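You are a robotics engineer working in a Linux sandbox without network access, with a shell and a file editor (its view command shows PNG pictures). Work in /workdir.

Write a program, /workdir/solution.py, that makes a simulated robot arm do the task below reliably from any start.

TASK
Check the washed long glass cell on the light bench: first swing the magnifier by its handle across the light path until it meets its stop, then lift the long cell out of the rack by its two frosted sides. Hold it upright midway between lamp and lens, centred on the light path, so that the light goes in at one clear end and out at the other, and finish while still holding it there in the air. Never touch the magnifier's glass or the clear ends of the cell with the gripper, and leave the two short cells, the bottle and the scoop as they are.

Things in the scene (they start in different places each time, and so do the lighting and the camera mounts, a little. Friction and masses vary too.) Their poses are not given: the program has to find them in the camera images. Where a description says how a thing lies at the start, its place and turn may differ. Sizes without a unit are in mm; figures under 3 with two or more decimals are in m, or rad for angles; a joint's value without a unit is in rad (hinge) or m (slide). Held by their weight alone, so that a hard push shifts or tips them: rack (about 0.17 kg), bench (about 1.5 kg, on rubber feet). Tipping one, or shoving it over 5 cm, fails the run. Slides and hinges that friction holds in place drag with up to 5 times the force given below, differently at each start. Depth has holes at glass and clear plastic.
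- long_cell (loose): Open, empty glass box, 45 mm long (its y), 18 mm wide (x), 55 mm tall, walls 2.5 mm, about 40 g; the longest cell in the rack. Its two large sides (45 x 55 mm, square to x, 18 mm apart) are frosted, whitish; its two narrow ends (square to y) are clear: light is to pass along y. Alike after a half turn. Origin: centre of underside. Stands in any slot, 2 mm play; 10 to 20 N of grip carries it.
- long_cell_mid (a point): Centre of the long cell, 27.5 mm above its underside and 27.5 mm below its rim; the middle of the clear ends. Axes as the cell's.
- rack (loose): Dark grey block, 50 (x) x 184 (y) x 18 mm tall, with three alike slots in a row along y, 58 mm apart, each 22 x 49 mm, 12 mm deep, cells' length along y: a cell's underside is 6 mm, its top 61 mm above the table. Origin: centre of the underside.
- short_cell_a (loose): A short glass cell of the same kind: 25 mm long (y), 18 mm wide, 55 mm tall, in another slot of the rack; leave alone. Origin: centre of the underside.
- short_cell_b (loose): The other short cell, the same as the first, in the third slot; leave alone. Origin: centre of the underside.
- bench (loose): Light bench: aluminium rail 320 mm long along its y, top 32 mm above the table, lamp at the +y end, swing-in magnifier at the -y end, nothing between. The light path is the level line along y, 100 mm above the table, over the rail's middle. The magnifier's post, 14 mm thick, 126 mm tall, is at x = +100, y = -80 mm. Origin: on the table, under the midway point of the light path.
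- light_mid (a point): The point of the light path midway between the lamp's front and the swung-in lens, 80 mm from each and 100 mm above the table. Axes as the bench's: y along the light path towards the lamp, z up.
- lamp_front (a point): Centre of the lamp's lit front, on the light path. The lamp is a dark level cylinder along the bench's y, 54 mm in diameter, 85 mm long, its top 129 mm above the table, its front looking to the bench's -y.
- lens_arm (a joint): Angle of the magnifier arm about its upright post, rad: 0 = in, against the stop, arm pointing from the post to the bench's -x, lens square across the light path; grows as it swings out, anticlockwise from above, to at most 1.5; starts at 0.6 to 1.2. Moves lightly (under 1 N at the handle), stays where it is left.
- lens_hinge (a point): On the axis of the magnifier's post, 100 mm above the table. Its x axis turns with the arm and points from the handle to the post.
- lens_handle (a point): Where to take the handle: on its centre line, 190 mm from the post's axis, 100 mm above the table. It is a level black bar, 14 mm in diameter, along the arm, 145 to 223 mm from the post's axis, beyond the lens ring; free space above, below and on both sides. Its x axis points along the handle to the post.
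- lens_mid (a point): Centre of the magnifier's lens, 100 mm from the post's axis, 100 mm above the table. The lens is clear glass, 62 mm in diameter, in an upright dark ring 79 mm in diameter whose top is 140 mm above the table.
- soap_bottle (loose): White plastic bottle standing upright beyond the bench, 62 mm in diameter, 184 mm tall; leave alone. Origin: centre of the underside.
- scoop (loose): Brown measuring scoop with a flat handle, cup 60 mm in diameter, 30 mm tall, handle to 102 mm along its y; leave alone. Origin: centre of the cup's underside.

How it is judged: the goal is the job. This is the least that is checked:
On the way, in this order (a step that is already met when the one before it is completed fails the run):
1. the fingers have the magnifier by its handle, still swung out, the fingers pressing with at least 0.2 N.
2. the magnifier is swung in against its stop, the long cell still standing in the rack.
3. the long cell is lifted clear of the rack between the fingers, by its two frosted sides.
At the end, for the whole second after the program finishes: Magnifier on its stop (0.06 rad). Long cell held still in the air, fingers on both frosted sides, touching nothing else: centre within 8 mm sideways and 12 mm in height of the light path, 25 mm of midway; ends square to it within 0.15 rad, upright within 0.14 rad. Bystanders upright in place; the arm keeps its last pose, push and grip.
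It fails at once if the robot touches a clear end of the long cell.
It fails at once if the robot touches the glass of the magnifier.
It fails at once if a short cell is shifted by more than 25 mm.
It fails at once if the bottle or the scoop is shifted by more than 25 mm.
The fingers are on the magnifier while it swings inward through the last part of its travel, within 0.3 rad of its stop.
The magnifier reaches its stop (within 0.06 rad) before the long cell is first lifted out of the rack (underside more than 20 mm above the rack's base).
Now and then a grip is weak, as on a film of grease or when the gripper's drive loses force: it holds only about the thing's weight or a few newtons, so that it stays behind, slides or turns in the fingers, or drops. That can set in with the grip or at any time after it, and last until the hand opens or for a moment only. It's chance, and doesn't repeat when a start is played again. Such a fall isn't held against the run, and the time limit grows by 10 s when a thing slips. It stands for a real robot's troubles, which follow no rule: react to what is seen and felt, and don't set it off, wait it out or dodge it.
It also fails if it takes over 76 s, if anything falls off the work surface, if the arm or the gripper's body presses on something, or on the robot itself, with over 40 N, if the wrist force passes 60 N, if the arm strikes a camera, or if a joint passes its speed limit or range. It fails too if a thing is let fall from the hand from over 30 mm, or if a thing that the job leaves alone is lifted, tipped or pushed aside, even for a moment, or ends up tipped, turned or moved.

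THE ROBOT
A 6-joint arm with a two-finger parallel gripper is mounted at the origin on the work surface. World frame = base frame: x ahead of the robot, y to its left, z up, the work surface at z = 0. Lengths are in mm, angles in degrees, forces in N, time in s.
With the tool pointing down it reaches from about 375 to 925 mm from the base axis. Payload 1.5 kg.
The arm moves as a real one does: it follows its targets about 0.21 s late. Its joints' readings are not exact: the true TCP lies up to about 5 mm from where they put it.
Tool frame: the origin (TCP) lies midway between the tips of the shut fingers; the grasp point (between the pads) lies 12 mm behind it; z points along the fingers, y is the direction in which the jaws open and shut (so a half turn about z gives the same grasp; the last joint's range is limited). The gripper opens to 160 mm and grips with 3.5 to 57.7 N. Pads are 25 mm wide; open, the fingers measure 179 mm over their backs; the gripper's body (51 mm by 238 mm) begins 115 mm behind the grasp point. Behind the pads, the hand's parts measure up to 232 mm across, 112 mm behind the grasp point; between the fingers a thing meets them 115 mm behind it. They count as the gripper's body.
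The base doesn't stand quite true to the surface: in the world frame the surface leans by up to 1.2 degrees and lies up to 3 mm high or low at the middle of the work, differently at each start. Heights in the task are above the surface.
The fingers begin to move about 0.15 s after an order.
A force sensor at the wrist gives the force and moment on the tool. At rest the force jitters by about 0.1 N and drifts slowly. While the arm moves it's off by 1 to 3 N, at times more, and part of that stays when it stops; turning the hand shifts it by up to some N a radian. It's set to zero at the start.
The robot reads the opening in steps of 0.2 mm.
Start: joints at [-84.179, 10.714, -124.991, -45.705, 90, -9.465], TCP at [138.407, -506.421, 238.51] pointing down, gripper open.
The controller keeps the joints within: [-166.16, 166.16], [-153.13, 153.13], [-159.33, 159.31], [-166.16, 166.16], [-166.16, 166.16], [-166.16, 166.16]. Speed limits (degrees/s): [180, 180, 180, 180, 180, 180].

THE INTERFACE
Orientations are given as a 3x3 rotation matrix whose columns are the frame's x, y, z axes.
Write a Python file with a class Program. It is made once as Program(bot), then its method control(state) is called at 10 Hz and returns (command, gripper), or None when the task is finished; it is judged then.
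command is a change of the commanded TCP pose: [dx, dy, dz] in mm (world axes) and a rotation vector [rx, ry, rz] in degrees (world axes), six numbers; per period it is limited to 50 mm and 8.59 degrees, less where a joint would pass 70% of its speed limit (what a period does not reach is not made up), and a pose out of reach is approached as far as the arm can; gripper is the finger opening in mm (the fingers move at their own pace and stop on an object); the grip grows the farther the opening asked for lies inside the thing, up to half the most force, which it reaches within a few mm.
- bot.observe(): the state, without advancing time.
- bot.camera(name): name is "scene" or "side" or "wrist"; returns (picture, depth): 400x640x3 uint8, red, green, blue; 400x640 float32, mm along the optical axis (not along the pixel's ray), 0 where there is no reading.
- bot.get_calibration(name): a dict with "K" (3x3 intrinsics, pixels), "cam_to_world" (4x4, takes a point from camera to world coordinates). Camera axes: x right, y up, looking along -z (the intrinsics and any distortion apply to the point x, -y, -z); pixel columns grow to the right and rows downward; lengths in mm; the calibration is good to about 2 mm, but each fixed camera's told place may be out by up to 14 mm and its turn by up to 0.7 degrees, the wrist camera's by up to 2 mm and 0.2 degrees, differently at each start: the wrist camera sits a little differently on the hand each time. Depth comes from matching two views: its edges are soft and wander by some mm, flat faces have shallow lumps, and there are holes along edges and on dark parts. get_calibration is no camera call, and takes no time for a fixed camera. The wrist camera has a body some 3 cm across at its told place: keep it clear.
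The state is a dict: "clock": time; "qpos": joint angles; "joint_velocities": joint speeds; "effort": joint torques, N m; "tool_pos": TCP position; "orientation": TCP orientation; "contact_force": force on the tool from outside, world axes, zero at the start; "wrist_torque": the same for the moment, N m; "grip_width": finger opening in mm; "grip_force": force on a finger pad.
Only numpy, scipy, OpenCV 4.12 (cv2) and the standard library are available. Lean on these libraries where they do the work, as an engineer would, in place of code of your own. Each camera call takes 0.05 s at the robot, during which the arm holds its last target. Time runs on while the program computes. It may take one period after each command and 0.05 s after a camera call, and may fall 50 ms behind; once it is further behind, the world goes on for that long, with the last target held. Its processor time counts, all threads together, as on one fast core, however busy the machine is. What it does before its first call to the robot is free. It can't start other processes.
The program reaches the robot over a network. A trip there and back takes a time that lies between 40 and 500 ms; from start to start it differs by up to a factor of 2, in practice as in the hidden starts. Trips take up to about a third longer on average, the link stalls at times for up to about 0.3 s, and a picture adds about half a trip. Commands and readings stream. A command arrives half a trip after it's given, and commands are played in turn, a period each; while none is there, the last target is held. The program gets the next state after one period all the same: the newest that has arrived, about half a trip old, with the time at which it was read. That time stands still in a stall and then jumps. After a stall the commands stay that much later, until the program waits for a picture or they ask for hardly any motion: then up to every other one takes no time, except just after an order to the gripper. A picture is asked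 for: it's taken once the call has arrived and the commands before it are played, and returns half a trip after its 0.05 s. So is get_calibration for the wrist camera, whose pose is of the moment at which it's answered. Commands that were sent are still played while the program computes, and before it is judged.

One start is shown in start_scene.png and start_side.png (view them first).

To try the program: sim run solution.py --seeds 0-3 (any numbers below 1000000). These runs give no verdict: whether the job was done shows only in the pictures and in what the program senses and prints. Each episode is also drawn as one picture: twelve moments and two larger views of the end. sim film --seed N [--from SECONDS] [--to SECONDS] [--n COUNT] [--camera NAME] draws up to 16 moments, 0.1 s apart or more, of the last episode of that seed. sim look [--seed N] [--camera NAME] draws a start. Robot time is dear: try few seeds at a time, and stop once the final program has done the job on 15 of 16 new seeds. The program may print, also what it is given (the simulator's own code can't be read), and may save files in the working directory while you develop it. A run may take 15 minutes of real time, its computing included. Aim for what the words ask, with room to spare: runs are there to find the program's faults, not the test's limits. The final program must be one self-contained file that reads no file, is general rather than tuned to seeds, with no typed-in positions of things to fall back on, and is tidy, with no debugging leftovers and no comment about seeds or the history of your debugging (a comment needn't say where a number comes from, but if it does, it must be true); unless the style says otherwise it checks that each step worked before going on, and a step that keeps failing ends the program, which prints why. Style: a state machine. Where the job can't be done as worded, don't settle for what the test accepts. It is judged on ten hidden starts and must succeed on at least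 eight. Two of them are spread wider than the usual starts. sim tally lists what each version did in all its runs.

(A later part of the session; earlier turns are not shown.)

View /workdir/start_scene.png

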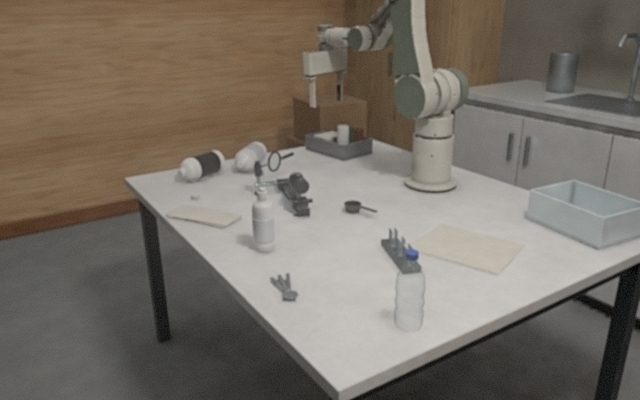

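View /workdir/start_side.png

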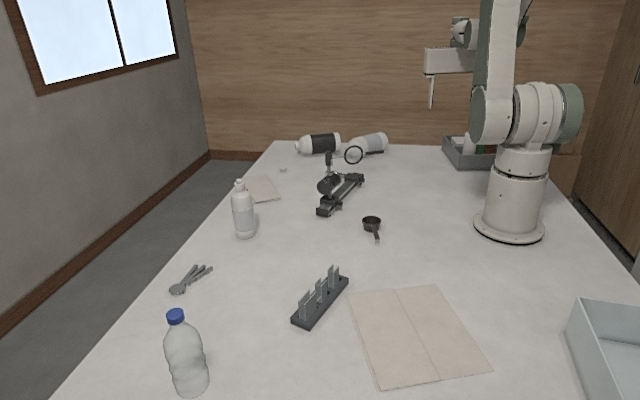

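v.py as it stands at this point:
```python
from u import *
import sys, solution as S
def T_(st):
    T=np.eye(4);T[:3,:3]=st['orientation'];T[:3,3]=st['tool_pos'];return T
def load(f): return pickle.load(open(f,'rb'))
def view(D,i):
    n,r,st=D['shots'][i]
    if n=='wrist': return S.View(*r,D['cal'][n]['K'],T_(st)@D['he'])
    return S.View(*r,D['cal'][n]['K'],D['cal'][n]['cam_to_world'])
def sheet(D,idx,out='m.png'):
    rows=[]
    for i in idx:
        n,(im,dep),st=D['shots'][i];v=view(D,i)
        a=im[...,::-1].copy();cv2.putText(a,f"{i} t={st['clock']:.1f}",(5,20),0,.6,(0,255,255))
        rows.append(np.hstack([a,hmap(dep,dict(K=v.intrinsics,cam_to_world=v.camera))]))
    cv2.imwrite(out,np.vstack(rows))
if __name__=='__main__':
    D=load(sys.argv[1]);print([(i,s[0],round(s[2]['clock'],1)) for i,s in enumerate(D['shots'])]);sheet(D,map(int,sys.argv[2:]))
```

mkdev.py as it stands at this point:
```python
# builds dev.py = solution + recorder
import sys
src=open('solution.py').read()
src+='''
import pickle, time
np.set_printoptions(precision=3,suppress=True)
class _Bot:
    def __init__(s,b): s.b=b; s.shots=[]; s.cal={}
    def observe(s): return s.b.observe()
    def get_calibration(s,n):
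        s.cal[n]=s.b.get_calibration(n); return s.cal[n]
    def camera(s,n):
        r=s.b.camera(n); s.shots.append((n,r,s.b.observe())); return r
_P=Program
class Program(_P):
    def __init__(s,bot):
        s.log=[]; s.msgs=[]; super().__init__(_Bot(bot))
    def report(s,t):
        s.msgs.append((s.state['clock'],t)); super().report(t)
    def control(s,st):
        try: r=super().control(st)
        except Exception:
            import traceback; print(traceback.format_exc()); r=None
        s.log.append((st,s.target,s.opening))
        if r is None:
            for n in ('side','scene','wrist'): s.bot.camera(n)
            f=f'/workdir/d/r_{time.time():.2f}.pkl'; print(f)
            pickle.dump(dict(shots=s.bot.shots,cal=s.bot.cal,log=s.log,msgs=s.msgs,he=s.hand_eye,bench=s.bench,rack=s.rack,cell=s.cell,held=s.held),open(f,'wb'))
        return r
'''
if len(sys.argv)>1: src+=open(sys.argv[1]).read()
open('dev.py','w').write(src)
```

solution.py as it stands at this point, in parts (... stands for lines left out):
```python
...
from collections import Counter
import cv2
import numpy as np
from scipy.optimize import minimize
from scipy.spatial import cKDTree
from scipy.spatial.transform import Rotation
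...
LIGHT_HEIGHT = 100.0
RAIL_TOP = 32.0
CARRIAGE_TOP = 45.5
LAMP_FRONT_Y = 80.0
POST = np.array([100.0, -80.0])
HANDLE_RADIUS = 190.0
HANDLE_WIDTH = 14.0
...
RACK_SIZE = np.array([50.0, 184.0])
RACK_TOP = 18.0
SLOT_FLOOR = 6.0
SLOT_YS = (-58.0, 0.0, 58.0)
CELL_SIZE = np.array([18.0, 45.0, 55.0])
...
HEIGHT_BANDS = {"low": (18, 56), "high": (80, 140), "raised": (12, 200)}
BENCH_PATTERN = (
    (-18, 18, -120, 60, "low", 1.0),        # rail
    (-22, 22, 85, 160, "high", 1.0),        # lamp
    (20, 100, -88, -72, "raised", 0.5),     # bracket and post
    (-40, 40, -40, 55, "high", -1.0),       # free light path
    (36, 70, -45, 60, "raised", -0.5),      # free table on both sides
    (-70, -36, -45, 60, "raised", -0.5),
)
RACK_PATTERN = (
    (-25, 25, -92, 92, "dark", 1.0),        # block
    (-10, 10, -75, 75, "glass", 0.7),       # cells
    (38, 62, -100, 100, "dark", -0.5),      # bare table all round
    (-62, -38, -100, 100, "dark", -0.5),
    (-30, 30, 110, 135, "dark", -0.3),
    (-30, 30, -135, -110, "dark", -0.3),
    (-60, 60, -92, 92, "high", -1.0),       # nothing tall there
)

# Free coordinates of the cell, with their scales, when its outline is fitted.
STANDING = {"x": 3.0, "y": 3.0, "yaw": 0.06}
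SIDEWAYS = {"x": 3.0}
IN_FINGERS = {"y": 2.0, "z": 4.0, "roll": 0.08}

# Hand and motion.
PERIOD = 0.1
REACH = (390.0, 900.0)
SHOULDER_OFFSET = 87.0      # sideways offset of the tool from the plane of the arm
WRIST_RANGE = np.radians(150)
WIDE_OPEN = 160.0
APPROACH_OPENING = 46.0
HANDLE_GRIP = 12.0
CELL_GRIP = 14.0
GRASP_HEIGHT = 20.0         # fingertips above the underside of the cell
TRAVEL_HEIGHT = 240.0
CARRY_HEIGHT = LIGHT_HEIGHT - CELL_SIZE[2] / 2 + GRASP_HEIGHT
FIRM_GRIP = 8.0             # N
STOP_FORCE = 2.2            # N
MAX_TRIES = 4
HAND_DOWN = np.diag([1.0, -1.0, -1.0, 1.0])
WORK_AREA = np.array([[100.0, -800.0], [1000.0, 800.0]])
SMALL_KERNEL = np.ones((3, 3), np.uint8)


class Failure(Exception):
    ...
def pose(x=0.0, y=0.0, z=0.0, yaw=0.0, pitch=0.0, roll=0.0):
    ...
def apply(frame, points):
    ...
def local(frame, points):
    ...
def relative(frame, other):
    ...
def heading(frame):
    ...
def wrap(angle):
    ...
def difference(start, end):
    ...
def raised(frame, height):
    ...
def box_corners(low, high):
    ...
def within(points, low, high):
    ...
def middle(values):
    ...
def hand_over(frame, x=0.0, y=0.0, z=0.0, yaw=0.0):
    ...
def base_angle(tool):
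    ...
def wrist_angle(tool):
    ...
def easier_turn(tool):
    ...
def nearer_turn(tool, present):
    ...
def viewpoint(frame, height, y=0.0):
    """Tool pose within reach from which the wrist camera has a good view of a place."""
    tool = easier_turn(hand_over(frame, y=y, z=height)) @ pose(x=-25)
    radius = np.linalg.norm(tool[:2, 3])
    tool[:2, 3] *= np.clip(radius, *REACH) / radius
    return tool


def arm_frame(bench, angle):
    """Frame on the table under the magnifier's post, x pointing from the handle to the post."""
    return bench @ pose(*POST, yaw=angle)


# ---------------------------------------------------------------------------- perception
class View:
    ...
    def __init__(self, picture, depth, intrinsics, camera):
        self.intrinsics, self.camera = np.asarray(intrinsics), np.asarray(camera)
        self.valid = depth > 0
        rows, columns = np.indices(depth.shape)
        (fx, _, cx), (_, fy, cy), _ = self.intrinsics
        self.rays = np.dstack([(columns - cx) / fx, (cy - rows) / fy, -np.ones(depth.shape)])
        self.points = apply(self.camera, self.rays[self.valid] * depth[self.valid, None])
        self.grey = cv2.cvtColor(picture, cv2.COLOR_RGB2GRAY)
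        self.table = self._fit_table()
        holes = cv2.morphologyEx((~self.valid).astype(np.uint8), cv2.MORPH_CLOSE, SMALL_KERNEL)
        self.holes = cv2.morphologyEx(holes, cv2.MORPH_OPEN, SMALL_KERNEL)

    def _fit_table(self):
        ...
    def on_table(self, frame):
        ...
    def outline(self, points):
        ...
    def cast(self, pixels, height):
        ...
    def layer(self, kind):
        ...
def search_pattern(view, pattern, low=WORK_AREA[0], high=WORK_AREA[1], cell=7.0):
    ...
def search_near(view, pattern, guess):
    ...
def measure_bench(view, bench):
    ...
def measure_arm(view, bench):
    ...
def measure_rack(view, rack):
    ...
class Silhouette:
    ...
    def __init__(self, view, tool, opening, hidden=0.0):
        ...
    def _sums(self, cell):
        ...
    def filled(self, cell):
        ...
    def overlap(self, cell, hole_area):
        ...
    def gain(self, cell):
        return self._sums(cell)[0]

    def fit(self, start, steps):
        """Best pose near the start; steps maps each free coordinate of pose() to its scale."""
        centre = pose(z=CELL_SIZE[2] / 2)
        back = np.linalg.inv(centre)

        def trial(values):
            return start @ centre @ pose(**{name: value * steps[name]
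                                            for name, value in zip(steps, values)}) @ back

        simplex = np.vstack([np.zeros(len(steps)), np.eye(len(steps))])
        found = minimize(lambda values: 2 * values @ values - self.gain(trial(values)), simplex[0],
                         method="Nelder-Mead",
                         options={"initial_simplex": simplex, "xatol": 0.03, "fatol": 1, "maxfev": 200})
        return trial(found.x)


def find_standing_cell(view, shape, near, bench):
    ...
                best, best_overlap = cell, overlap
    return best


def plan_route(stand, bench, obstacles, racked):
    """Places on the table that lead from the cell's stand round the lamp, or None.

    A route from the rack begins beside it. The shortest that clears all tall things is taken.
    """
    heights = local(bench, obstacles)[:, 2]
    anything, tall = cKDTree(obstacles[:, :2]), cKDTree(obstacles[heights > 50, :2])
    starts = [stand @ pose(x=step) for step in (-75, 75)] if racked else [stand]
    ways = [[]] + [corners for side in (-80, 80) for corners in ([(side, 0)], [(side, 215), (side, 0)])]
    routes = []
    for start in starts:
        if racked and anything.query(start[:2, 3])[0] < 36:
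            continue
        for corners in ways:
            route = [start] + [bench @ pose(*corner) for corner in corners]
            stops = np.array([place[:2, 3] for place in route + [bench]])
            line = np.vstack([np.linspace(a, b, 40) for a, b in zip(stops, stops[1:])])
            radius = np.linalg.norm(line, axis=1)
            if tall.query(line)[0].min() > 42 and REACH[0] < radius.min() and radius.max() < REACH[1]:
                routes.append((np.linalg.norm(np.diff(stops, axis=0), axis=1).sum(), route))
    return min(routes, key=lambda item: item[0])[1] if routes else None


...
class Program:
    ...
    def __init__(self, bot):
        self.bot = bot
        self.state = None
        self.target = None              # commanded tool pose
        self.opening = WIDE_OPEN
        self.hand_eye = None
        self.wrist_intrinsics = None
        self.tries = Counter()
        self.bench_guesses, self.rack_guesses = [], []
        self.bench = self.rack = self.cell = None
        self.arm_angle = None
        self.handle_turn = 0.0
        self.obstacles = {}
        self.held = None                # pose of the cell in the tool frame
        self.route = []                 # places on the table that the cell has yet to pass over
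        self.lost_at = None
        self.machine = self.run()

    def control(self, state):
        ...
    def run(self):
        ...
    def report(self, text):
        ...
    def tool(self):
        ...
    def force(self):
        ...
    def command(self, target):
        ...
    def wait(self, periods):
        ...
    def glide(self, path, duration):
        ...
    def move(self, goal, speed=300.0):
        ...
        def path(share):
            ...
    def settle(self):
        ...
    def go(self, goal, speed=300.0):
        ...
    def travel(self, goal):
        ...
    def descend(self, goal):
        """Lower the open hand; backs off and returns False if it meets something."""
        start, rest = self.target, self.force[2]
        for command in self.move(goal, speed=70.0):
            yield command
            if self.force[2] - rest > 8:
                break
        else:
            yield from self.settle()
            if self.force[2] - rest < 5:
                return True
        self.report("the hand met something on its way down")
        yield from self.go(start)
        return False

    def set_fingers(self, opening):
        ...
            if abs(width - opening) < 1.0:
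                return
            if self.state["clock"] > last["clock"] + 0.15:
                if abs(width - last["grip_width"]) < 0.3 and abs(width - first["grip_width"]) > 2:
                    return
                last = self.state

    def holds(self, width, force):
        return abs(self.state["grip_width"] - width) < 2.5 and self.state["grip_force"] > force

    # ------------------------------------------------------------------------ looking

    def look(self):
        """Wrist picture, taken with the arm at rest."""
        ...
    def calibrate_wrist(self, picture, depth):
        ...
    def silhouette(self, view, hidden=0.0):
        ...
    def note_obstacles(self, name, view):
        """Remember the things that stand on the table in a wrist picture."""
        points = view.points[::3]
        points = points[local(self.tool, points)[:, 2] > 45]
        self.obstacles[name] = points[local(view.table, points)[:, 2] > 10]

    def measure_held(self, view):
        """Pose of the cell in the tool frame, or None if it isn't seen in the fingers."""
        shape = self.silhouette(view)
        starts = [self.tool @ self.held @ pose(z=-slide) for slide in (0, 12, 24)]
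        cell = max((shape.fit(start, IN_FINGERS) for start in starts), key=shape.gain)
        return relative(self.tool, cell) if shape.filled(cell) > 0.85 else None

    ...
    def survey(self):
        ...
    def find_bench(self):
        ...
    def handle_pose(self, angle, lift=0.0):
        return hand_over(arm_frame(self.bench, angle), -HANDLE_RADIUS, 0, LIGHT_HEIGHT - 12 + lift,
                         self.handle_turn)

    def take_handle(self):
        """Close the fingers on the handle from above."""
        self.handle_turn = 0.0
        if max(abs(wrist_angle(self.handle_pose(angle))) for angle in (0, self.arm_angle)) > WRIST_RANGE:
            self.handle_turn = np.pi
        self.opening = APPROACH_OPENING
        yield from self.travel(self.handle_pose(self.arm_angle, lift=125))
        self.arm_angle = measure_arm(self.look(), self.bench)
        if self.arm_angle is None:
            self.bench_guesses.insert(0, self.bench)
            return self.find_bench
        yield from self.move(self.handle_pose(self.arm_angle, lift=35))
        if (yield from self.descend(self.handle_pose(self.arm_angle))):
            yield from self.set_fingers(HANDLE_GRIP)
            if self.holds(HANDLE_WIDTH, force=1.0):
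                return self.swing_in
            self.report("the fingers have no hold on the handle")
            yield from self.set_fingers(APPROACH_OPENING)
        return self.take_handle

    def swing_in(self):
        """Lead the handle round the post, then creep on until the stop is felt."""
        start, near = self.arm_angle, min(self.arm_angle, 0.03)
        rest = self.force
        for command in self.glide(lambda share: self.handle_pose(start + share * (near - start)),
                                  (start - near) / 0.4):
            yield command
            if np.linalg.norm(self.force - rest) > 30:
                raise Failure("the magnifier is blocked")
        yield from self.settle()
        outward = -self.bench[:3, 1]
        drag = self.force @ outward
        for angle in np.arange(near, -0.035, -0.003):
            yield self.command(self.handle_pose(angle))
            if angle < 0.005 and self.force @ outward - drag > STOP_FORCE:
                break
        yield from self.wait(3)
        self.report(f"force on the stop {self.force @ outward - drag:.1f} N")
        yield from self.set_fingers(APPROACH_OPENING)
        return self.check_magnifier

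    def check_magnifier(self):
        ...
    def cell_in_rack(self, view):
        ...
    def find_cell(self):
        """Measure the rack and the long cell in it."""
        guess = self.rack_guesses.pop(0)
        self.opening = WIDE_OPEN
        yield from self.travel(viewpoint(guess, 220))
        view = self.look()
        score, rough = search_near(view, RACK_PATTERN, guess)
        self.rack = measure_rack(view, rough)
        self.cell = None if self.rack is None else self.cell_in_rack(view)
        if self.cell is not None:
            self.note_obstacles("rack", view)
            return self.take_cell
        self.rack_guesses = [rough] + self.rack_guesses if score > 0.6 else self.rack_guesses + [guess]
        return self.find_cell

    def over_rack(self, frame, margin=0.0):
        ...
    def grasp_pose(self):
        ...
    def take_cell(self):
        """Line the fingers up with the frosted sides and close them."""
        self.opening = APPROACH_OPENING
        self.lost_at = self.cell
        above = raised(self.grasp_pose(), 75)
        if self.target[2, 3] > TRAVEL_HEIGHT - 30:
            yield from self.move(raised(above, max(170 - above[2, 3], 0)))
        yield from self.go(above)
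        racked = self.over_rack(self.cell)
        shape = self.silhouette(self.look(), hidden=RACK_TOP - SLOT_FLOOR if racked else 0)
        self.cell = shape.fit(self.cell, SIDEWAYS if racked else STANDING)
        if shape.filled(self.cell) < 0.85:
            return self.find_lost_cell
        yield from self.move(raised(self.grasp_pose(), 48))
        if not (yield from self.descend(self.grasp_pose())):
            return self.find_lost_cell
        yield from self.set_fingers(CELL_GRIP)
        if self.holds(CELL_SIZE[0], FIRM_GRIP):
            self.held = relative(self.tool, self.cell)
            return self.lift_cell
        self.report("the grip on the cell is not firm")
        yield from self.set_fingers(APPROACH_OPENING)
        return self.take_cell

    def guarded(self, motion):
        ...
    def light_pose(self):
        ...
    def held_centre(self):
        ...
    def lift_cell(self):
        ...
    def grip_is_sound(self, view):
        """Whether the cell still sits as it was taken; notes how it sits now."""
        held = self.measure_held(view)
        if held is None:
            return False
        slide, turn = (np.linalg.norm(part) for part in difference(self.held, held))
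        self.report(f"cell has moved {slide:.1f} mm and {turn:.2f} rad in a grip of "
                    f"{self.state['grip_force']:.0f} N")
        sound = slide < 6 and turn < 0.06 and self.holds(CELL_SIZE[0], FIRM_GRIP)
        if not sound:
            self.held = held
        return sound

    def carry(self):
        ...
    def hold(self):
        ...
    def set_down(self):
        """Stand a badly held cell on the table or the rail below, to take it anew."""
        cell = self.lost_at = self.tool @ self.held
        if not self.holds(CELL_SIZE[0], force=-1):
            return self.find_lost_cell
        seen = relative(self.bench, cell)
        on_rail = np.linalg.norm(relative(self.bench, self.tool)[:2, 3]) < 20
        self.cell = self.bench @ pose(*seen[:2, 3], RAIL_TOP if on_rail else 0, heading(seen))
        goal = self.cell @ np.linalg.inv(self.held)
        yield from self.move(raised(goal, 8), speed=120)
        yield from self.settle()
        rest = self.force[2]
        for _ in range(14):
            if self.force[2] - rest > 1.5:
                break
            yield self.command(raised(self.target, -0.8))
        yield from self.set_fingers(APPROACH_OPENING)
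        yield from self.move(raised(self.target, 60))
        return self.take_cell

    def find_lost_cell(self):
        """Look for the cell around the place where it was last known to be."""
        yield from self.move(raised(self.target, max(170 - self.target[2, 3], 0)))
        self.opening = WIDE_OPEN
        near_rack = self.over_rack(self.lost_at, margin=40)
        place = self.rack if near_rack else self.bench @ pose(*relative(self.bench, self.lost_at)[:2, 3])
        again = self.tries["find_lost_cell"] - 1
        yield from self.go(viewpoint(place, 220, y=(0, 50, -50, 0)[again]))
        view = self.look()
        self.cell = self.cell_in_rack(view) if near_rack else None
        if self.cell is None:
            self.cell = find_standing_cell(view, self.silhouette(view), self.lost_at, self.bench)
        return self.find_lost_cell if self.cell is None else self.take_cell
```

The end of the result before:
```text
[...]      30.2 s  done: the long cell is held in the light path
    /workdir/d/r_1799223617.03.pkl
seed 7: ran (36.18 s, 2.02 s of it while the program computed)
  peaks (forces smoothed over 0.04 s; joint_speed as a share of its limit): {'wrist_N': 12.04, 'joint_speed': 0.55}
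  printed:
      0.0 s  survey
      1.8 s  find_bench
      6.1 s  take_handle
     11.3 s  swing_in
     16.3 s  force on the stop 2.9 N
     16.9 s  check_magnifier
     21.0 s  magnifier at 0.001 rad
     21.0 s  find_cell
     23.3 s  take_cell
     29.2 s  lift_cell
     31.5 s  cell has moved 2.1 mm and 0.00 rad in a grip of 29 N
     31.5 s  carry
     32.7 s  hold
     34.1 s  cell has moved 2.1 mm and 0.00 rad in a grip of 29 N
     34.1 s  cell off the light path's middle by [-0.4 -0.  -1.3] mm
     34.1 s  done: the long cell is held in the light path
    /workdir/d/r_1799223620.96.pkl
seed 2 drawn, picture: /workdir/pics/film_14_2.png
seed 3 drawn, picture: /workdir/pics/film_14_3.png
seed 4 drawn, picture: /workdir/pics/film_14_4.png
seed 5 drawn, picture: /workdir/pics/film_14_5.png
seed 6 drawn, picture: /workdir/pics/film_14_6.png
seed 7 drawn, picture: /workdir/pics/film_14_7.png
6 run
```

```bash
cd /workdir; cat > a2.py <<'E'
from v import *
class B(S.Program):
    def __init__(s): s.obstacles={}
for f in ['d/r_1799223595.89.pkl','d/r_1799223617.03.pkl','d/r_1799223598.14.pkl','d/r_1799223598.67.pkl','d/r_1799223620.96.pkl']:
    D=load(f);p=B();print(f,'bench',D['bench'][:3,3],np.degrees(S.heading(D['bench'])),'rack',D['rack'][:3,3],np.degrees(S.heading(D['rack'])),'cell',D['cell'][:3,3])
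    p.state=D['shots'][4][2];p.note_obstacles('b',view(D,4));p.state=D['shots'][5][2];p.note_obstacles('r',view(D,5))
    O=np.vstack(list(p.obstacles.values()));h=S.local(D['bench'],O)[:,2]
    top=np.zeros((500,500,3),np.uint8)
    for m,c in((h>0,(255,0,0)),(h>50,(0,255,255))):
        q=O[m];top[((700-q[:,1])/2.2).astype(int).clip(0,499),(q[:,0]/2.2).astype(int).clip(0,499)]=c
    globals().setdefault('tops',[]).append(top)
    p.held=D['held']
    for i in range(7,len(D['shots'])-3):
        p.state=D['shots'][i][2];H=p.measure_held(view(D,i));d=S.relative(p.held,H);print('  ',S.apply(d,(0,0,27.5))-(0,0,27.5),S.Rotation.from_matrix(d[:3,:3]).as_rotvec())
cv2.imwrite('m.png',np.hstack(tops[:3]))
D=load('d/r_1799223595.89.pkl');print([(round(s['clock'],1),round(s['grip_force'],1),round(s['grip_width'],1)) for s,_,_ in D['log'] if s['clock']>26])
D=load('d/r_1799223620.96.pkl')
for s,t,o in D['log']:
    if 10<s['clock']<21.2 and round(s['clock']*10)%3==0: print(round(s['clock'],1),s['tool_pos'],t[:3,3]-s['tool_pos'],s['contact_force'],s['qpos'],o)
E
python3 a2.py
```

View /workdir/m.png

```text
d/r_1799223595.89.pkl bench [ 575.969 -112.522    2.251] -17.438993708811054 rack [573.989 261.433   0.423] 159.99897242519341 cell [575.478 262.127   6.402]
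   [0.    1.073 1.436] [ 0.003  0.    -0.   ]
d/r_1799223617.03.pkl bench [505.025  33.318   5.344] -10.25148012674635 rack [524.108 359.265   5.999] -161.70789632568594 cell [524.913 360.351  11.99 ]
   [-0.     1.06   1.025] [ 0.009 -0.     0.   ]
d/r_1799223598.14.pkl bench [578.871 -89.108  -3.376] -17.630904057709387 rack [530.151 444.502   3.092] -11.144128993653888 cell [531.253 443.278   9.079]
   [-0.    -1.774  3.134] [-0.019 -0.    -0.   ]
   [ 0.    -2.757  0.492] [0.019 0.    0.   ]
d/r_1799223598.67.pkl bench [464.294 -40.69   -2.159] -4.892799640163645 rack [530.743 392.916   1.579] 158.82936837254738 cell [510.864 339.449   6.791]
   [ 0.     3.057 -2.607] [-0.023 -0.    -0.   ]
   [ 0.     3.226 -2.929] [-0.025  0.    -0.   ]
d/r_1799223620.96.pkl bench [467.439 -36.013  -0.551] -12.904559407163541 rack [532.04  292.33    4.552] 175.44957034544993 cell [529.778 235.61    9.676]
   [-0.     0.941  1.831] [ 0.003  0.    -0.   ]
   [0.    0.974 1.836] [ 0.003  0.    -0.   ]
[(26.1, 0.0, 46.0), (26.1, 0.0, 46.0), (26.2, 0.0, 46.0), (26.4, 0.0, 40.4), (26.4, 0.0, 22.4), (26.6, 28.7, 18.0), (26.6, 28.7, 18.0), (26.8, 10.5, 18.0), (26.9, 9.9, 18.0), (26.9, 9.9, 18.0), (27.1, 9.9, 18.0), (27.1, 9.9, 18.0), (27.2, 9.9, 18.0), (27.4, 9.9, 18.0), (27.4, 9.9, 18.0), (27.6, 9.9, 18.0), (27.6, 9.9, 18.0), (27.8, 9.9, 18.0), (27.9, 9.9, 18.0), (27.9, 9.9, 18.0), (28.1, 9.9, 18.0), (28.1, 9.9, 18.0), (28.2, 9.9, 18.0), (28.4, 9.9, 18.0), (28.4, 9.9, 18.0), (28.6, 9.9, 18.0), (28.6, 9.9, 18.0), (28.8, 9.9, 18.0), (28.9, 9.9, 18.0), (28.9, 9.9, 18.0), (29.1, 9.9, 18.0), (29.1, 9.9, 18.0), (29.2, 9.9, 18.0), (29.3, 9.9, 18.0), (29.4, 9.9, 18.0), (29.6, 9.9, 18.0), (29.6, 9.9, 18.0), (29.8, 9.9, 18.0), (29.9, 9.9, 18.0), (29.9, 9.9, 18.0), (30.1, 9.9, 18.0), (30.1, 9.9, 18.0), (30.2, 9.9, 18.0), (30.4, 9.9, 18.0), (30.4, 9.9, 18.0), (30.6, 9.9, 18.0), (30.6, 9.9, 18.0), (30.8, 9.9, 18.0), (30.9, 9.9, 18.0), (30.9, 9.9, 18.0), (31.1, 9.9, 18.0), (31.1, 9.9, 18.0)]
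10.2 [ 364.676 -222.047   83.681] [-0.104  1.416 -1.371] [-3.826  0.634 -0.95 ] [ -43.582   32.529 -149.738  -91.829   90.88   -69.666] 46.0
10.5 [ 365.127 -221.274   83.052] [-0.555  0.643 -0.742] [-3.727  0.83  -0.389] [ -43.465   32.956 -149.975  -92.742   90.884  -69.641] 12.0
10.8 [ 364.763 -220.796   82.552] [-0.191  0.166 -0.242] [-3.804  0.777 -0.255] [ -43.452   33.026 -150.018  -92.783   90.884  -69.635] 12.0
11.1 [ 364.621 -220.651   82.366] [-0.049  0.021 -0.056] [-3.662  0.947  0.032] [ -43.452   33.049 -150.03   -92.789   90.886  -69.618] 12.0
11.4 [ 364.623 -220.653   82.356] [-2.127  4.386  0.005] [-3.789  0.967  0.293] [ -43.452   33.051 -150.029  -92.79    90.885  -69.618] 12.0
11.4 [ 364.623 -220.653   82.356] [-4.386  9.486  0.064] [-3.789  0.967  0.293] [ -43.452   33.051 -150.029  -92.79    90.885  -69.618] 12.0
11.4 [ 364.623 -220.653   82.356] [-7.104 16.233  0.145] [-3.789  0.967  0.293] [ -43.452   33.051 -150.029  -92.79    90.885  -69.618] 12.0
11.7 [ 364.295 -219.991   82.388] [-9.674 23.734  0.214] [-3.203  0.337 -0.346] [ -43.414   33.065 -150.149  -92.936   90.882  -69.343] 12.0
12.3 [ 354.857 -196.733   82.725] [-9.747 63.311  0.739] [-3.629  0.008 -0.062] [ -41.858   33.564 -153.71   -97.051   90.82   -60.067] 12.0
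12.6 [ 347.869 -168.498   83.123] [-0.57  60.641  0.733] [-5.159 -0.111  1.658] [ -39.296   34.578 -157.233 -101.639   90.747  -48.641] 12.0
12.9 [ 347.567 -137.366   83.525] [ 1.6   39.749  0.495] [-10.508   2.292   6.449] [ -35.315   34.938 -159.245 -103.678   90.521  -34.849] 12.0
13.2 [ 354.471 -113.001   84.243] [-5.303 15.384 -0.223] [-6.936  2.985  0.206] [ -31.683   34.428 -159.36  -103.04    90.768  -23.834] 12.0
13.5 [ 357.823 -101.678   84.659] [-8.656  4.06  -0.64 ] [-5.396  3.055 -2.123] [ -29.973   34.249 -159.365 -102.838   90.907  -18.599] 12.0
13.8 [ 358.346 -100.934   85.016] [-9.179  3.317 -0.997] [-5.487  3.52  -2.668] [ -29.86    34.186 -159.36  -102.824   90.947  -18.015] 12.0
14.1 [ 358.962 -101.13    85.239] [-9.795  3.512 -1.219] [-5.2    3.44  -2.838] [ -29.843   34.171 -159.304 -102.825   90.954  -17.956] 12.0
14.4 [ 359.183 -101.234   85.375] [-10.016   3.617  -1.356] [-5.102  3.427 -3.031] [ -29.837   34.168 -159.294 -102.853   90.95   -17.945] 12.0
14.7 [ 359.27  -101.296   85.443] [-9.985  4.236 -1.414] [-4.939  3.691 -3.182] [ -29.835   34.168 -159.291 -102.87    90.945  -17.941] 12.0
15.0 [ 359.287 -101.295   85.476] [-9.636  5.906 -1.42 ] [-5.04   3.471 -3.103] [ -29.814   34.168 -159.291 -102.879   90.92   -17.861] 12.0
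15.6 [360.104 -98.631  85.575] [-9.677  6.572 -1.465] [-5.817  3.637 -2.821] [ -29.381   34.168 -159.299 -102.912   90.915  -16.556] 12.0
15.9 [360.539 -97.688  85.694] [-9.703  7.289 -1.557] [-5.358  1.829 -2.884] [ -29.151   34.166 -159.282 -102.934   90.828  -15.848] 12.0
16.2 [360.953 -95.974  85.82 ] [-10.116   5.575  -1.682] [-5.521  0.595 -2.721] [ -28.902   34.152 -159.307 -102.96    90.854  -15.072] 12.0
16.5 [361.245 -94.624  85.815] [-10.408   4.224  -1.678] [-5.251  0.33  -2.976] [ -28.743   34.149 -159.323 -102.96    90.92   -14.628] 46.0
16.8 [362.604 -93.712  86.301] [-11.768   3.312  -2.164] [-1.838  1.589 -0.634] [ -28.724   34.124 -159.288 -103.025   91.198  -14.434] 46.0
17.1 [361.733 -94.219  86.012] [-10.896   3.82   38.125] [-2.06   1.285 -0.361] [ -28.725   34.119 -159.305 -102.949   91.019  -14.547] 46.0
17.4 [358.426 -92.656  95.129] [-7.589  2.257 69.008] [-1.678  1.348 -0.877] [ -28.737   29.826 -158.995  -97.672   90.99   -14.572] 46.0
17.7 [360.652 -93.739 145.455] [ 8.776  9.35  60.906] [-1.882  1.395  0.686] [ -28.714   12.62  -156.075  -78.185   90.984  -14.572] 160.0
18.0 [362.722 -90.374 174.533] [ 41.233  17.148 110.243] [-1.947  1.034 -1.432] [ -28.081    3.674 -152.633  -65.264   90.973  -13.939] 160.0
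18.3 [390.662 -82.963 234.598] [31.885 15.746 92.402] [-1.548  0.722 -0.032] [ -25.168   -5.468 -142.776  -46.485   90.983  -11.259] 160.0
18.6 [421.295 -73.481 304.391] [ 1.252  6.265 22.608] [-2.474  1.946  0.652] [ -22.203   -9.885 -130.981  -30.595   91.008   -8.568] 160.0
18.9 [429.598 -70.362 324.952] [-7.051  3.145  2.048] [-1.876  1.491  0.144] [ -21.388  -10.369 -127.216  -26.212   91.004   -7.775] 160.0
19.2 [432.016 -70.913 327.634] [-9.469  3.696 -0.634] [-1.993  1.196 -0.603] [ -21.346  -10.241 -126.679  -25.911   91.015   -7.712] 160.0
19.5 [432.613 -71.008 328.262] [-10.066   3.792  -1.262] [-2.167  1.352 -0.478] [ -21.33   -10.222 -126.586  -25.897   91.017   -7.708] 160.0
19.8 [432.754 -71.032 328.431] [-10.207   3.815  -1.431] [-2.28   1.403 -0.588] [ -21.326  -10.222 -126.566  -25.896   91.017   -7.707] 160.0
20.1 [432.782 -71.041 328.465] [-10.235   3.825  -1.465] [-2.131  1.377 -0.498] [ -21.326  -10.221 -126.562  -25.896   91.018   -7.707] 160.0
20.4 [428.453 -69.272 327.588] [-5.906  2.055 -0.588] [-2.107  1.711 -0.461] [ -21.315  -10.929 -127.347  -26.108   91.016   -7.687] 160.0
20.7 [423.054 -67.301 327.364] [ 0.833  5.493 -1.867] [-2.154  1.332 -0.172] [ -21.285  -11.969 -128.396  -26.492   90.944   -7.664] 160.0
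```

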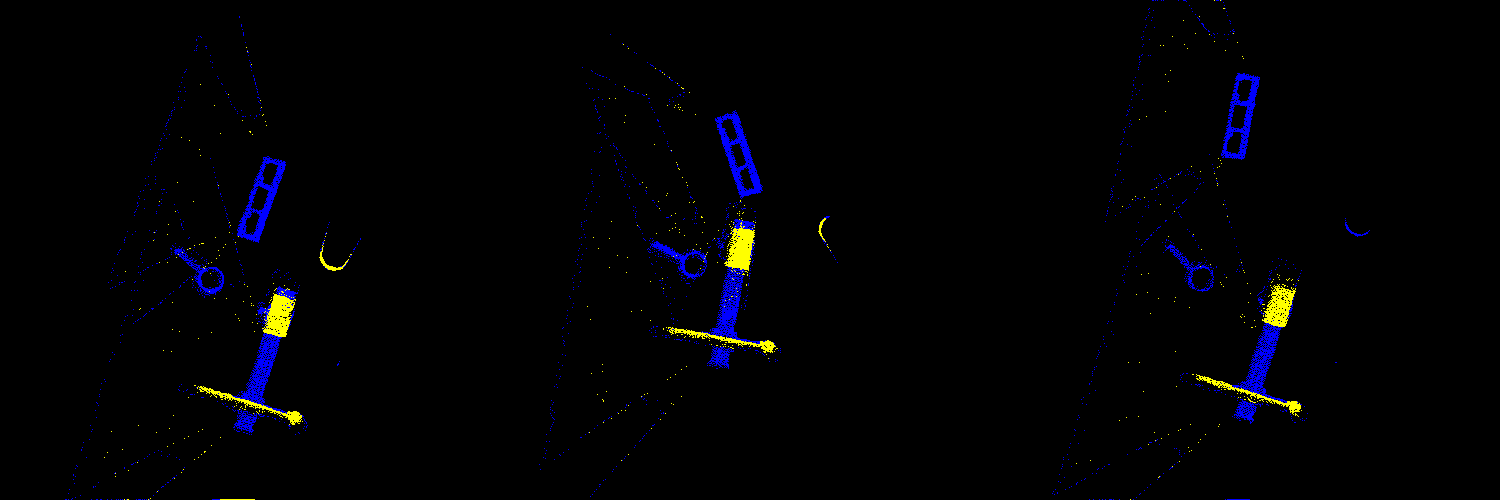

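```bash
cd /workdir; cat > a3.py <<'E'
from v import *
from scipy.optimize import least_squares
L=[s for f in sorted(glob.glob('d/r_*')) for s,_,_ in load(f)['log'][::5]]
q=np.radians([s['qpos'] for s in L]);P=np.array([s['tool_pos'] for s in L]);Z=np.array([s['orientation'][:,2] for s in L])
def res(p):
    d1,a,b,d5,d6,off=p;a2=q[:,1];a3=a2-q[:,2];a4=a3+q[:,3]
    r=a*np.sin(a2)+b*np.sin(a3)+d5*np.sin(a4);z=d1+a*np.cos(a2)+b*np.cos(a3)+d5*np.cos(a4)
    c,s=np.cos(q[:,0]),np.sin(q[:,0])
    return (np.c_[r*c-off*s,r*s+off*c,z]+d6*Z-P).ravel()
r=least_squares(res,[300,400,400,100,300,87]);print(r.x,np.abs(r.fun).max())
class B(S.Program):
    def __init__(s): s.obstacles={}
for f in sorted(glob.glob('d/r_*')):
    D=load(f);p=B();p.held=D['held'];st=D['shots'][2][2];v=view(D,2);F=S.local(T_(st),v.points)
    G=S.within(F,(0,-95,-60),(20,95,-10));print(f,np.percentile(G[:,0],97).round(2))
    for i in range(7,len(D['shots'])-3):
        p.state=D['shots'][i][2];sh=p.silhouette(view(D,i));o=[]
        for fr in (S.IN_FINGERS,dict(y=2,z=4)):
            c=sh.fit(p.tool@p.held,fr);d=S.relative(p.tool@p.held,c);o+=[(S.apply(d,(0,0,27.5))-(0,0,27.5))[1:].round(1),round(S.Rotation.from_matrix(d[:3,:3]).as_rotvec()[0],3),round(sh.gain(c))]
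        print('   ',*o)
E
python3 a3.py
```

```text
[339.56 420.47 333.94 206.47 275.17  86.33] 4.547473508864641e-13
d/r_1799223427.29.pkl 10.98
    [-2.4 14. ] 0.329 4561 [ 3.7 16.1] 0.0 4396
    [0.5 0. ] -0.01 4198 [ 0.4 -0.3] -0.0 4189
    [0.4 0. ] -0.006 4198 [ 0.4 -0.3] 0.0 4189
d/r_1799223427.68.pkl 11.25
    [0.  1.4] -0.005 4228 [0.1 1.4] -0.0 4220
    [0.2 1. ] -0.008 4230 [-0.2  1.9] -0.0 4229
    [0.2 1. ] -0.008 4230 [-0.2  1.9] -0.0 4229
d/r_1799223595.89.pkl 12.5
    [1.1 1.4] 0.003 4282 [1.2 1.4] -0.0 4281
d/r_1799223598.14.pkl 10.5
    [-1.8  3.1] -0.019 4209 [-2.1  2.2] 0.0 4209
    [-1.8  2.8] -0.011 4200 [-2.2  1.9] -0.0 4202
d/r_1799223598.67.pkl 12.26
    [ 3.  -2.3] -0.02 4225 [ 2.1 -0.4] 0.0 4218
    [ 2.1 -0.3] -0.002 4227 [ 2.1 -0.3] 0.0 4227
d/r_1799223599.09.pkl 13.45
    [-0.1  0. ] -0.005 4220 [-0.3  0.5] -0.0 4219
    [-0.2  0.1] -0.006 4216 [-0.4  0.4] -0.0 4214
    [-0.1  0. ] -0.006 4216 [-0.4  0.4] 0.0 4214
d/r_1799223617.03.pkl 12.02
    [1.1 1. ] 0.009 4251 [ 1.5 -0.1] 0.0 4253
d/r_1799223620.96.pkl 11.73
    [0.9 1.8] 0.003 4272 [1.1 1.4] 0.0 4272
    [1.  1.8] 0.003 4278 [1.1 1.4] -0.0 4278
```

```bash
cd /workdir; python3 - <<'E'
s=open('solution.py').read()
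def rep(a,b):
    global s
    assert s.count(a)==1,a
    s=s.replace(a,b)
rep("SHOULDER_OFFSET = 87.0 ","SHOULDER_OFFSET = 86.0 ")
rep("MAX_TRIES = 4","MAX_TRIES = 5\nLAST_REGRIP = 62.0          # s; later than this there is no time to take the cell anew")
rep('''        self.grey = cv2''','''        self.smooth = (cv2.morphologyEx(depth, cv2.MORPH_GRADIENT, SMALL_KERNEL) < 12)[self.valid]
        self.grey = cv2''')
rep('''        points = view.points[::3]
''','''        points = view.points[view.smooth][::3]
''')
rep('''        starts = [self.tool @ self.held @ pose(z=-slide) for slide in (0, 12, 24)]
        cell = max((shape.fit(start, IN_FINGERS) for start in starts), key=shape.gain)
        return''','''        taken = self.tool @ self.held
        cell = max((shape.fit(taken @ pose(z=-slide), SLIDING) for slide in (0, 12, 24)), key=shape.gain)
        turned = max((shape.fit(about_centre(cell, roll=roll), TURNING) for roll in (-0.4, 0, 0.4)),
                     key=shape.gain)
        if shape.gain(turned) > shape.gain(cell) + 50:
            cell = turned
        return''')
rep('IN_FINGERS = {"y": 2.0, "z": 4.0, "roll": 0.08}','SLIDING = {"y": 2.0, "z": 4.0}\nTURNING = {"y": 2.0, "z": 4.0, "roll": 0.08}')
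rep('''        centre = pose(z=CELL_SIZE[2] / 2)
        back = np.linalg.inv(centre)

        def trial(values):
            return start @ centre @ pose(**{name: value * steps[name]
                                            for name, value in zip(steps, values)}) @ back
''','''        def trial(values):
            return about_centre(start, **{name: value * steps[name] for name, value in zip(steps, values)})
''')
rep('''def arm_frame(''','''def about_centre(cell, **change):
    """A pose of the cell, shifted and turned about its centre."""
    return cell @ pose(z=CELL_SIZE[2] / 2) @ pose(**change) @ pose(z=-CELL_SIZE[2] / 2)


def arm_frame(''')
rep('''        return hand_over(arm_frame(self.bench, angle), -HANDLE_RADIUS, 0, LIGHT_HEIGHT - 12 + lift,
                         self.handle_turn)
''','''        handle = arm_frame(self.bench, angle) @ pose(-HANDLE_RADIUS, 0, LIGHT_HEIGHT + lift)
        return hand_over(handle @ pose(pitch=self.handle_lean), z=-GRASP_DEPTH, yaw=self.handle_turn)

    def choose_handle_grasp(self):
        """Turn the hand to suit the last joint, and lean it where the handle passes close to the base."""
        self.handle_turn = self.handle_lean = 0.0
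        swing = [self.handle_pose(angle) for angle in np.linspace(0, self.arm_angle, 8)]
        if max(abs(wrist_angle(tool)) for tool in swing) > WRIST_RANGE:
            self.handle_turn = np.pi
        nearest = min(np.linalg.norm(tool[:2, 3]) for tool in swing)
        self.handle_lean = np.clip((REACH[0] + 15 - nearest) / 220, 0, 0.4)
''')
rep('''        self.handle_turn = 0.0
        if max(abs(wrist_angle(self.handle_pose(angle))) for angle in (0, self.arm_angle)) > WRIST_RANGE:
            self.handle_turn = np.pi
''','''        self.choose_handle_grasp()
''')
rep("        self.handle_turn = 0.0\n        self.obstacles","        self.handle_turn = self.handle_lean = 0.0\n        self.obstacles")
rep("GRASP_HEIGHT = 20.0 ","GRASP_DEPTH = 12.0          # grasp point behind the fingertips\nGRASP_HEIGHT = 20.0 ")
rep("angle < 0.005 and","angle < 0.015 and")
rep('''                    routes.append((np.linalg''' if False else '''routes.append((np.linalg.norm(np.diff(stops, axis=0), axis=1).sum(), route))''','''length = np.linalg.norm(np.diff(stops, axis=0), axis=1).sum()
                routes.append((length + 3 * radius.mean(), route))''')
rep("The shortest that clears all tall things is taken.","Of those that clear all tall things, a short one\n    near the robot is taken.")
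rep('''            self.note_obstacles("rack", view)
''','''            self.note_obstacles("rack", view)
            self.obstacles["cells"] = apply(self.rack, [(0, y, 61) for y in range(-80, 81, 10)])
''')
rep('''        """Lower the open hand; backs off and returns False if it meets something."""
        start, rest = self.target, self.force[2]
        for command in self.move(goal, speed=70.0):
            yield command
            if self.force[2] - rest > 8:
                break
        else:
            yield from self.settle()
            if self.force[2] - rest < 5:
                return True
        self.report("the hand met something on its way down")
        yield from self.go(start)
        return False
''','''        """Lower the hand; stops and returns False if it meets something."""
        rest = self.force[2]
        for command in self.move(goal, speed=70.0):
            yield command
            if self.force[2] - rest > 7:
                yield self.command(self.tool)
                break
        else:
            yield from self.settle()
            if self.force[2] - rest < 5:
                return True
        self.report("the hand met something on its way down")
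        return False
''')
rep('''        yield from self.move(raised(goal, 8), speed=120)
        yield from self.settle()
        rest = self.force[2]
        for _ in range(14):
            if self.force[2] - rest > 1.5:
                break
            yield self.command(raised(self.target, -0.8))
''','''        yield from self.descend(raised(goal, 1))
''')
rep('''        goal = self.cell @ np.linalg.inv(self.held)
        yield from self.descend(raised(goal, 1))
''','''        yield from self.descend(raised(self.cell @ np.linalg.inv(self.held), 1))
''')
rep("max(170 - self.target[2, 3], 0)))\n        self.opening","max(200 - self.target[2, 3], 0)))\n        self.opening")
rep('''        again = self.tries["find_lost_cell"] - 1
        yield from self.go(viewpoint(place, 220, y=(0, 50, -50, 0)[again]))''','''        yield from self.go(viewpoint(place, 220, y=(-60, 0, 60)[self.tries["find_lost_cell"] % 3]))''')
rep('''        sound = slide < 6 and turn < 0.06 and self.holds(CELL_SIZE[0], FIRM_GRIP)
        if not sound:
            self.held = held
        return sound
''','''        moved = slide > 5 or turn > 0.05
        if moved:
            self.held = held
        if self.state["clock"] > LAST_REGRIP:
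            return abs(self.held[2, 2]) > np.cos(0.1) and self.holds(CELL_SIZE[0], force=0.5)
        return not moved and self.holds(CELL_SIZE[0], FIRM_GRIP)
''')
rep('''        yield from self.set_fingers(CELL_GRIP)
        if self.holds(CELL_SIZE[0], FIRM_GRIP):
            self.held = relative(self.tool, self.cell)
            return self.lift_cell
        self.report("the grip on the cell is not firm")
        yield from self.set_fingers(APPROACH_OPENING)
        return self.take_cell
''','''        return self.grip_cell

    def grip_cell(self):
        """Close the fingers on the frosted sides; a weak grip is opened and made again."""
        yield from self.set_fingers(CELL_GRIP)
        if self.holds(CELL_SIZE[0], FIRM_GRIP):
            self.held = relative(self.tool, self.cell)
            return self.lift_cell
        self.report("the grip on the cell is not firm")
        on_cell = self.holds(CELL_SIZE[0])
        yield from self.set_fingers(APPROACH_OPENING)
        return self.grip_cell if on_cell else self.find_lost_cell
''')
rep('''"""Line the fingers up with the frosted sides and close them."""''','''"""Lower the open fingers on both sides of the cell."""''')
rep('''    def holds(self, width, force):
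        return abs(self.state["grip_width"] - width) < 2.5 and self.state["grip_force"] > force''','''    def holds(self, width, force=0.0):
        return abs(self.state["grip_width"] - width) < 1.8 and self.state["grip_force"] >= force''')
rep("self.holds(CELL_SIZE[0], force=-1)","self.holds(CELL_SIZE[0])")
rep("FIRM_GRIP = 8.0 ","FIRM_GRIP = 10.0")
rep("HANDLE_GRIP = 12.0","HANDLE_GRIP = 10.0")
open('solution.py','w').write(s)
E
cat > inj.py <<'E'

_Q=Program
class Program(_Q):
    """fault injection; mode chosen from a counter file"""
    def __init__(s,bot):
        super().__init__(bot)
        s.mode=MODE; s.n=0; s.cur=''; s.done=False; s.k=0; s.sound_calls=0
    def report(s,t):
        if ' ' not in t: s.cur=t; s.n=0
        super().report(t)
    def grip_is_sound(s,v):
        r=super().grip_is_sound(v); s.sound_calls+=1
        if s.mode=='setdown' and s.sound_calls in (1,3): return False
        return r
    def control(s,st):
        r=super().control(st); s.n+=1
        if r is None or s.mode=='setdown': return r
        state,at,dur=s.mode
        if not s.done and s.cur==state and s.n>=at: s.done=True; s.k=dur; print('INJECT',st['clock'])
        if s.k>0: s.k-=1; return r[0],19.5
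        return r
E
mk(){ (echo "MODE=$1"; cat inj.py) > inj_.py; python3 mkdev.py inj_.py; cp dev.py $2; }
mk "'setdown'" f1.py; mk "('carry',8,4)" f2.py; mk "('hold',5,4)" f3.py; mk "('lift_cell',1,12)" f4.py
sim run f1.py --seeds 7; sim run f2.py --seeds 4-5; sim run f3.py --seeds 6;  sim run f4.py --seeds 3
```

```text
seed 7: ran (55.22 s, 2.29 s of it while the program computed)
  peaks (forces smoothed over 0.04 s; joint_speed as a share of its limit): {'wrist_N': 6.43, 'joint_speed': 0.48}
  printed:
      0.0 s  survey
      1.8 s  find_bench
      6.1 s  take_handle
     11.2 s  swing_in
     15.7 s  force on the stop 4.7 N
     16.3 s  check_magnifier
     18.9 s  magnifier at 0.004 rad
     18.9 s  find_cell
     21.2 s  take_cell
     26.2 s  grip_cell
     27.0 s  lift_cell
     29.5 s  cell has moved 2.0 mm and 0.00 rad in a grip of 29 N
     29.5 s  set_down
     32.2 s  take_cell
     34.8 s  grip_cell
     35.6 s  the grip on the cell is not firm
     36.2 s  grip_cell
     37.0 s  lift_cell
     38.7 s  cell has moved 2.1 mm and 0.00 rad in a grip of 29 N
     38.7 s  carry
     39.9 s  hold
     41.4 s  cell has moved 2.3 mm and 0.00 rad in a grip of 29 N
     41.4 s  set_down
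     43.7 s  take_cell
     49.9 s  grip_cell
     50.7 s  lift_cell
     52.1 s  cell has moved 2.0 mm and 0.00 rad in a grip of 29 N
     52.1 s  carry
     52.1 s  hold
     53.1 s  cell has moved 1.8 mm and 0.00 rad in a grip of 29 N
     53.1 s  cell off the light path's middle by [ 0.   0.5 -1.4] mm
     53.1 s  done: the long cell is held in the light path
    /workdir/d/r_1799223777.08.pkl
seed 7 drawn, picture: /workdir/pics/film_15_7.png
1 run
seed 4: ran (46.03 s, 2.21 s of it while the program computed)
  peaks (forces smoothed over 0.04 s; joint_speed as a share of its limit): {'wrist_N': 8.26, 'joint_speed': 0.53}
  printed:
      0.0 s  survey
      1.7 s  find_bench
      6.0 s  take_handle
     10.8 s  swing_in
     15.7 s  force on the stop 6.0 N
     16.2 s  check_magnifier
     18.8 s  magnifier at -0.002 rad
     18.8 s  find_cell
     21.2 s  take_cell
     26.2 s  grip_cell
     27.0 s  lift_cell
     29.2 s  cell has moved 1.6 mm and 0.00 rad in a grip of 29 N
     29.2 s  carry
    INJECT 29.9583
     30.6 s  hold
     30.8 s  the cell has slipped out of the fingers
     30.8 s  find_lost_cell
     34.2 s  take_cell
     39.2 s  grip_cell
     40.0 s  lift_cell
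     41.8 s  cell has moved 1.8 mm and 0.00 rad in a grip of 29 N
     41.8 s  carry
     42.6 s  hold
     44.0 s  cell has moved 1.8 mm and 0.00 rad in a grip of 29 N
     44.0 s  cell off the light path's middle by [ 0.6 -0.1 -0.9] mm
     44.0 s  done: the long cell is held in the light path
    /workdir/d/r_1799223808.69.pkl
seed 5: ran (43.44 s, 2.23 s of it while the program computed)
  peaks (forces smoothed over 0.04 s; joint_speed as a share of its limit): {'wrist_N': 9.23, 'joint_speed': 0.49}
  printed:
      0.0 s  survey
      1.7 s  find_bench
      6.0 s  take_handle
     11.0 s  swing_in
     16.7 s  force on the stop 2.8 N
     17.3 s  check_magnifier
     19.7 s  magnifier at -0.002 rad
     19.7 s  find_cell
     22.1 s  take_cell
     27.1 s  grip_cell
     27.9 s  lift_cell
     30.2 s  cell has moved 0.7 mm and 0.00 rad in a grip of 29 N
     30.2 s  carry
    INJECT 31.0083
     31.5 s  hold
     31.7 s  the cell has slipped out of the fingers
     31.7 s  find_lost_cell
     35.0 s  find_lost_cell
     36.5 s  find_lost_cell
     38.5 s  find_lost_cell
     40.0 s  find_lost_cell
     41.5 s  giving up: step 'find_lost_cell' keeps failing
    /workdir/d/r_1799223806.35.pkl
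seed 4 drawn, picture: /workdir/pics/film_17_4.png
seed 5 drawn, picture: /workdir/pics/film_17_5.png
2 run
seed 6: ran (41.91 s, 2.09 s of it while the program computed)
  peaks (forces smoothed over 0.04 s; joint_speed as a share of its limit): {'wrist_N': 7.87, 'joint_speed': 0.55}
  printed:
      0.0 s  survey
      1.7 s  find_bench
      6.2 s  take_handle
     10.9 s  swing_in
     15.0 s  force on the stop 4.0 N
     15.6 s  check_magnifier
     18.0 s  magnifier at -0.002 rad
     18.0 s  find_cell
     20.1 s  take_cell
     25.0 s  grip_cell
     25.8 s  lift_cell
     28.1 s  cell has moved 1.4 mm and 0.00 rad in a grip of 29 N
     28.1 s  carry
     29.3 s  hold
    INJECT 29.725
     30.4 s  the cell has slipped out of the fingers
     30.4 s  find_lost_cell
     33.9 s  find_lost_cell
     35.4 s  find_lost_cell
     37.1 s  find_lost_cell
     38.6 s  find_lost_cell
     40.0 s  giving up: step 'find_lost_cell' keeps failing
    /workdir/d/r_1799223834.66.pkl
seed 6 drawn, picture: /workdir/pics/film_18_6.png
1 run
seed 3: ran (46.4 s, 2.28 s of it while the program computed)
  peaks (forces smoothed over 0.04 s; joint_speed as a share of its limit): {'wrist_N': 5.41, 'joint_speed': 0.5}
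  printed:
      0.0 s  survey
      1.9 s  find_bench
      6.1 s  take_handle
     11.8 s  swing_in
     17.4 s  force on the stop 2.9 N
     17.9 s  check_magnifier
     20.5 s  magnifier at -0.004 rad
     20.5 s  find_cell
     23.0 s  take_cell
     28.1 s  grip_cell
     28.9 s  lift_cell
    INJECT 28.875
     30.5 s  the cell has slipped out of the fingers
     30.5 s  find_lost_cell
     33.8 s  take_cell
     38.6 s  grip_cell
     39.5 s  lift_cell
     41.6 s  cell has moved 3.1 mm and 0.00 rad in a grip of 29 N
     41.6 s  carry
     43.0 s  hold
     44.4 s  cell has moved 2.6 mm and 0.00 rad in a grip of 29 N
     44.4 s  cell off the light path's middle by [ 1.7 -0.2  0.2] mm
     44.4 s  done: the long cell is held in the light path
    /workdir/d/r_1799223863.73.pkl
seed 3 drawn, picture: /workdir/pics/film_19_3.png
1 run
```

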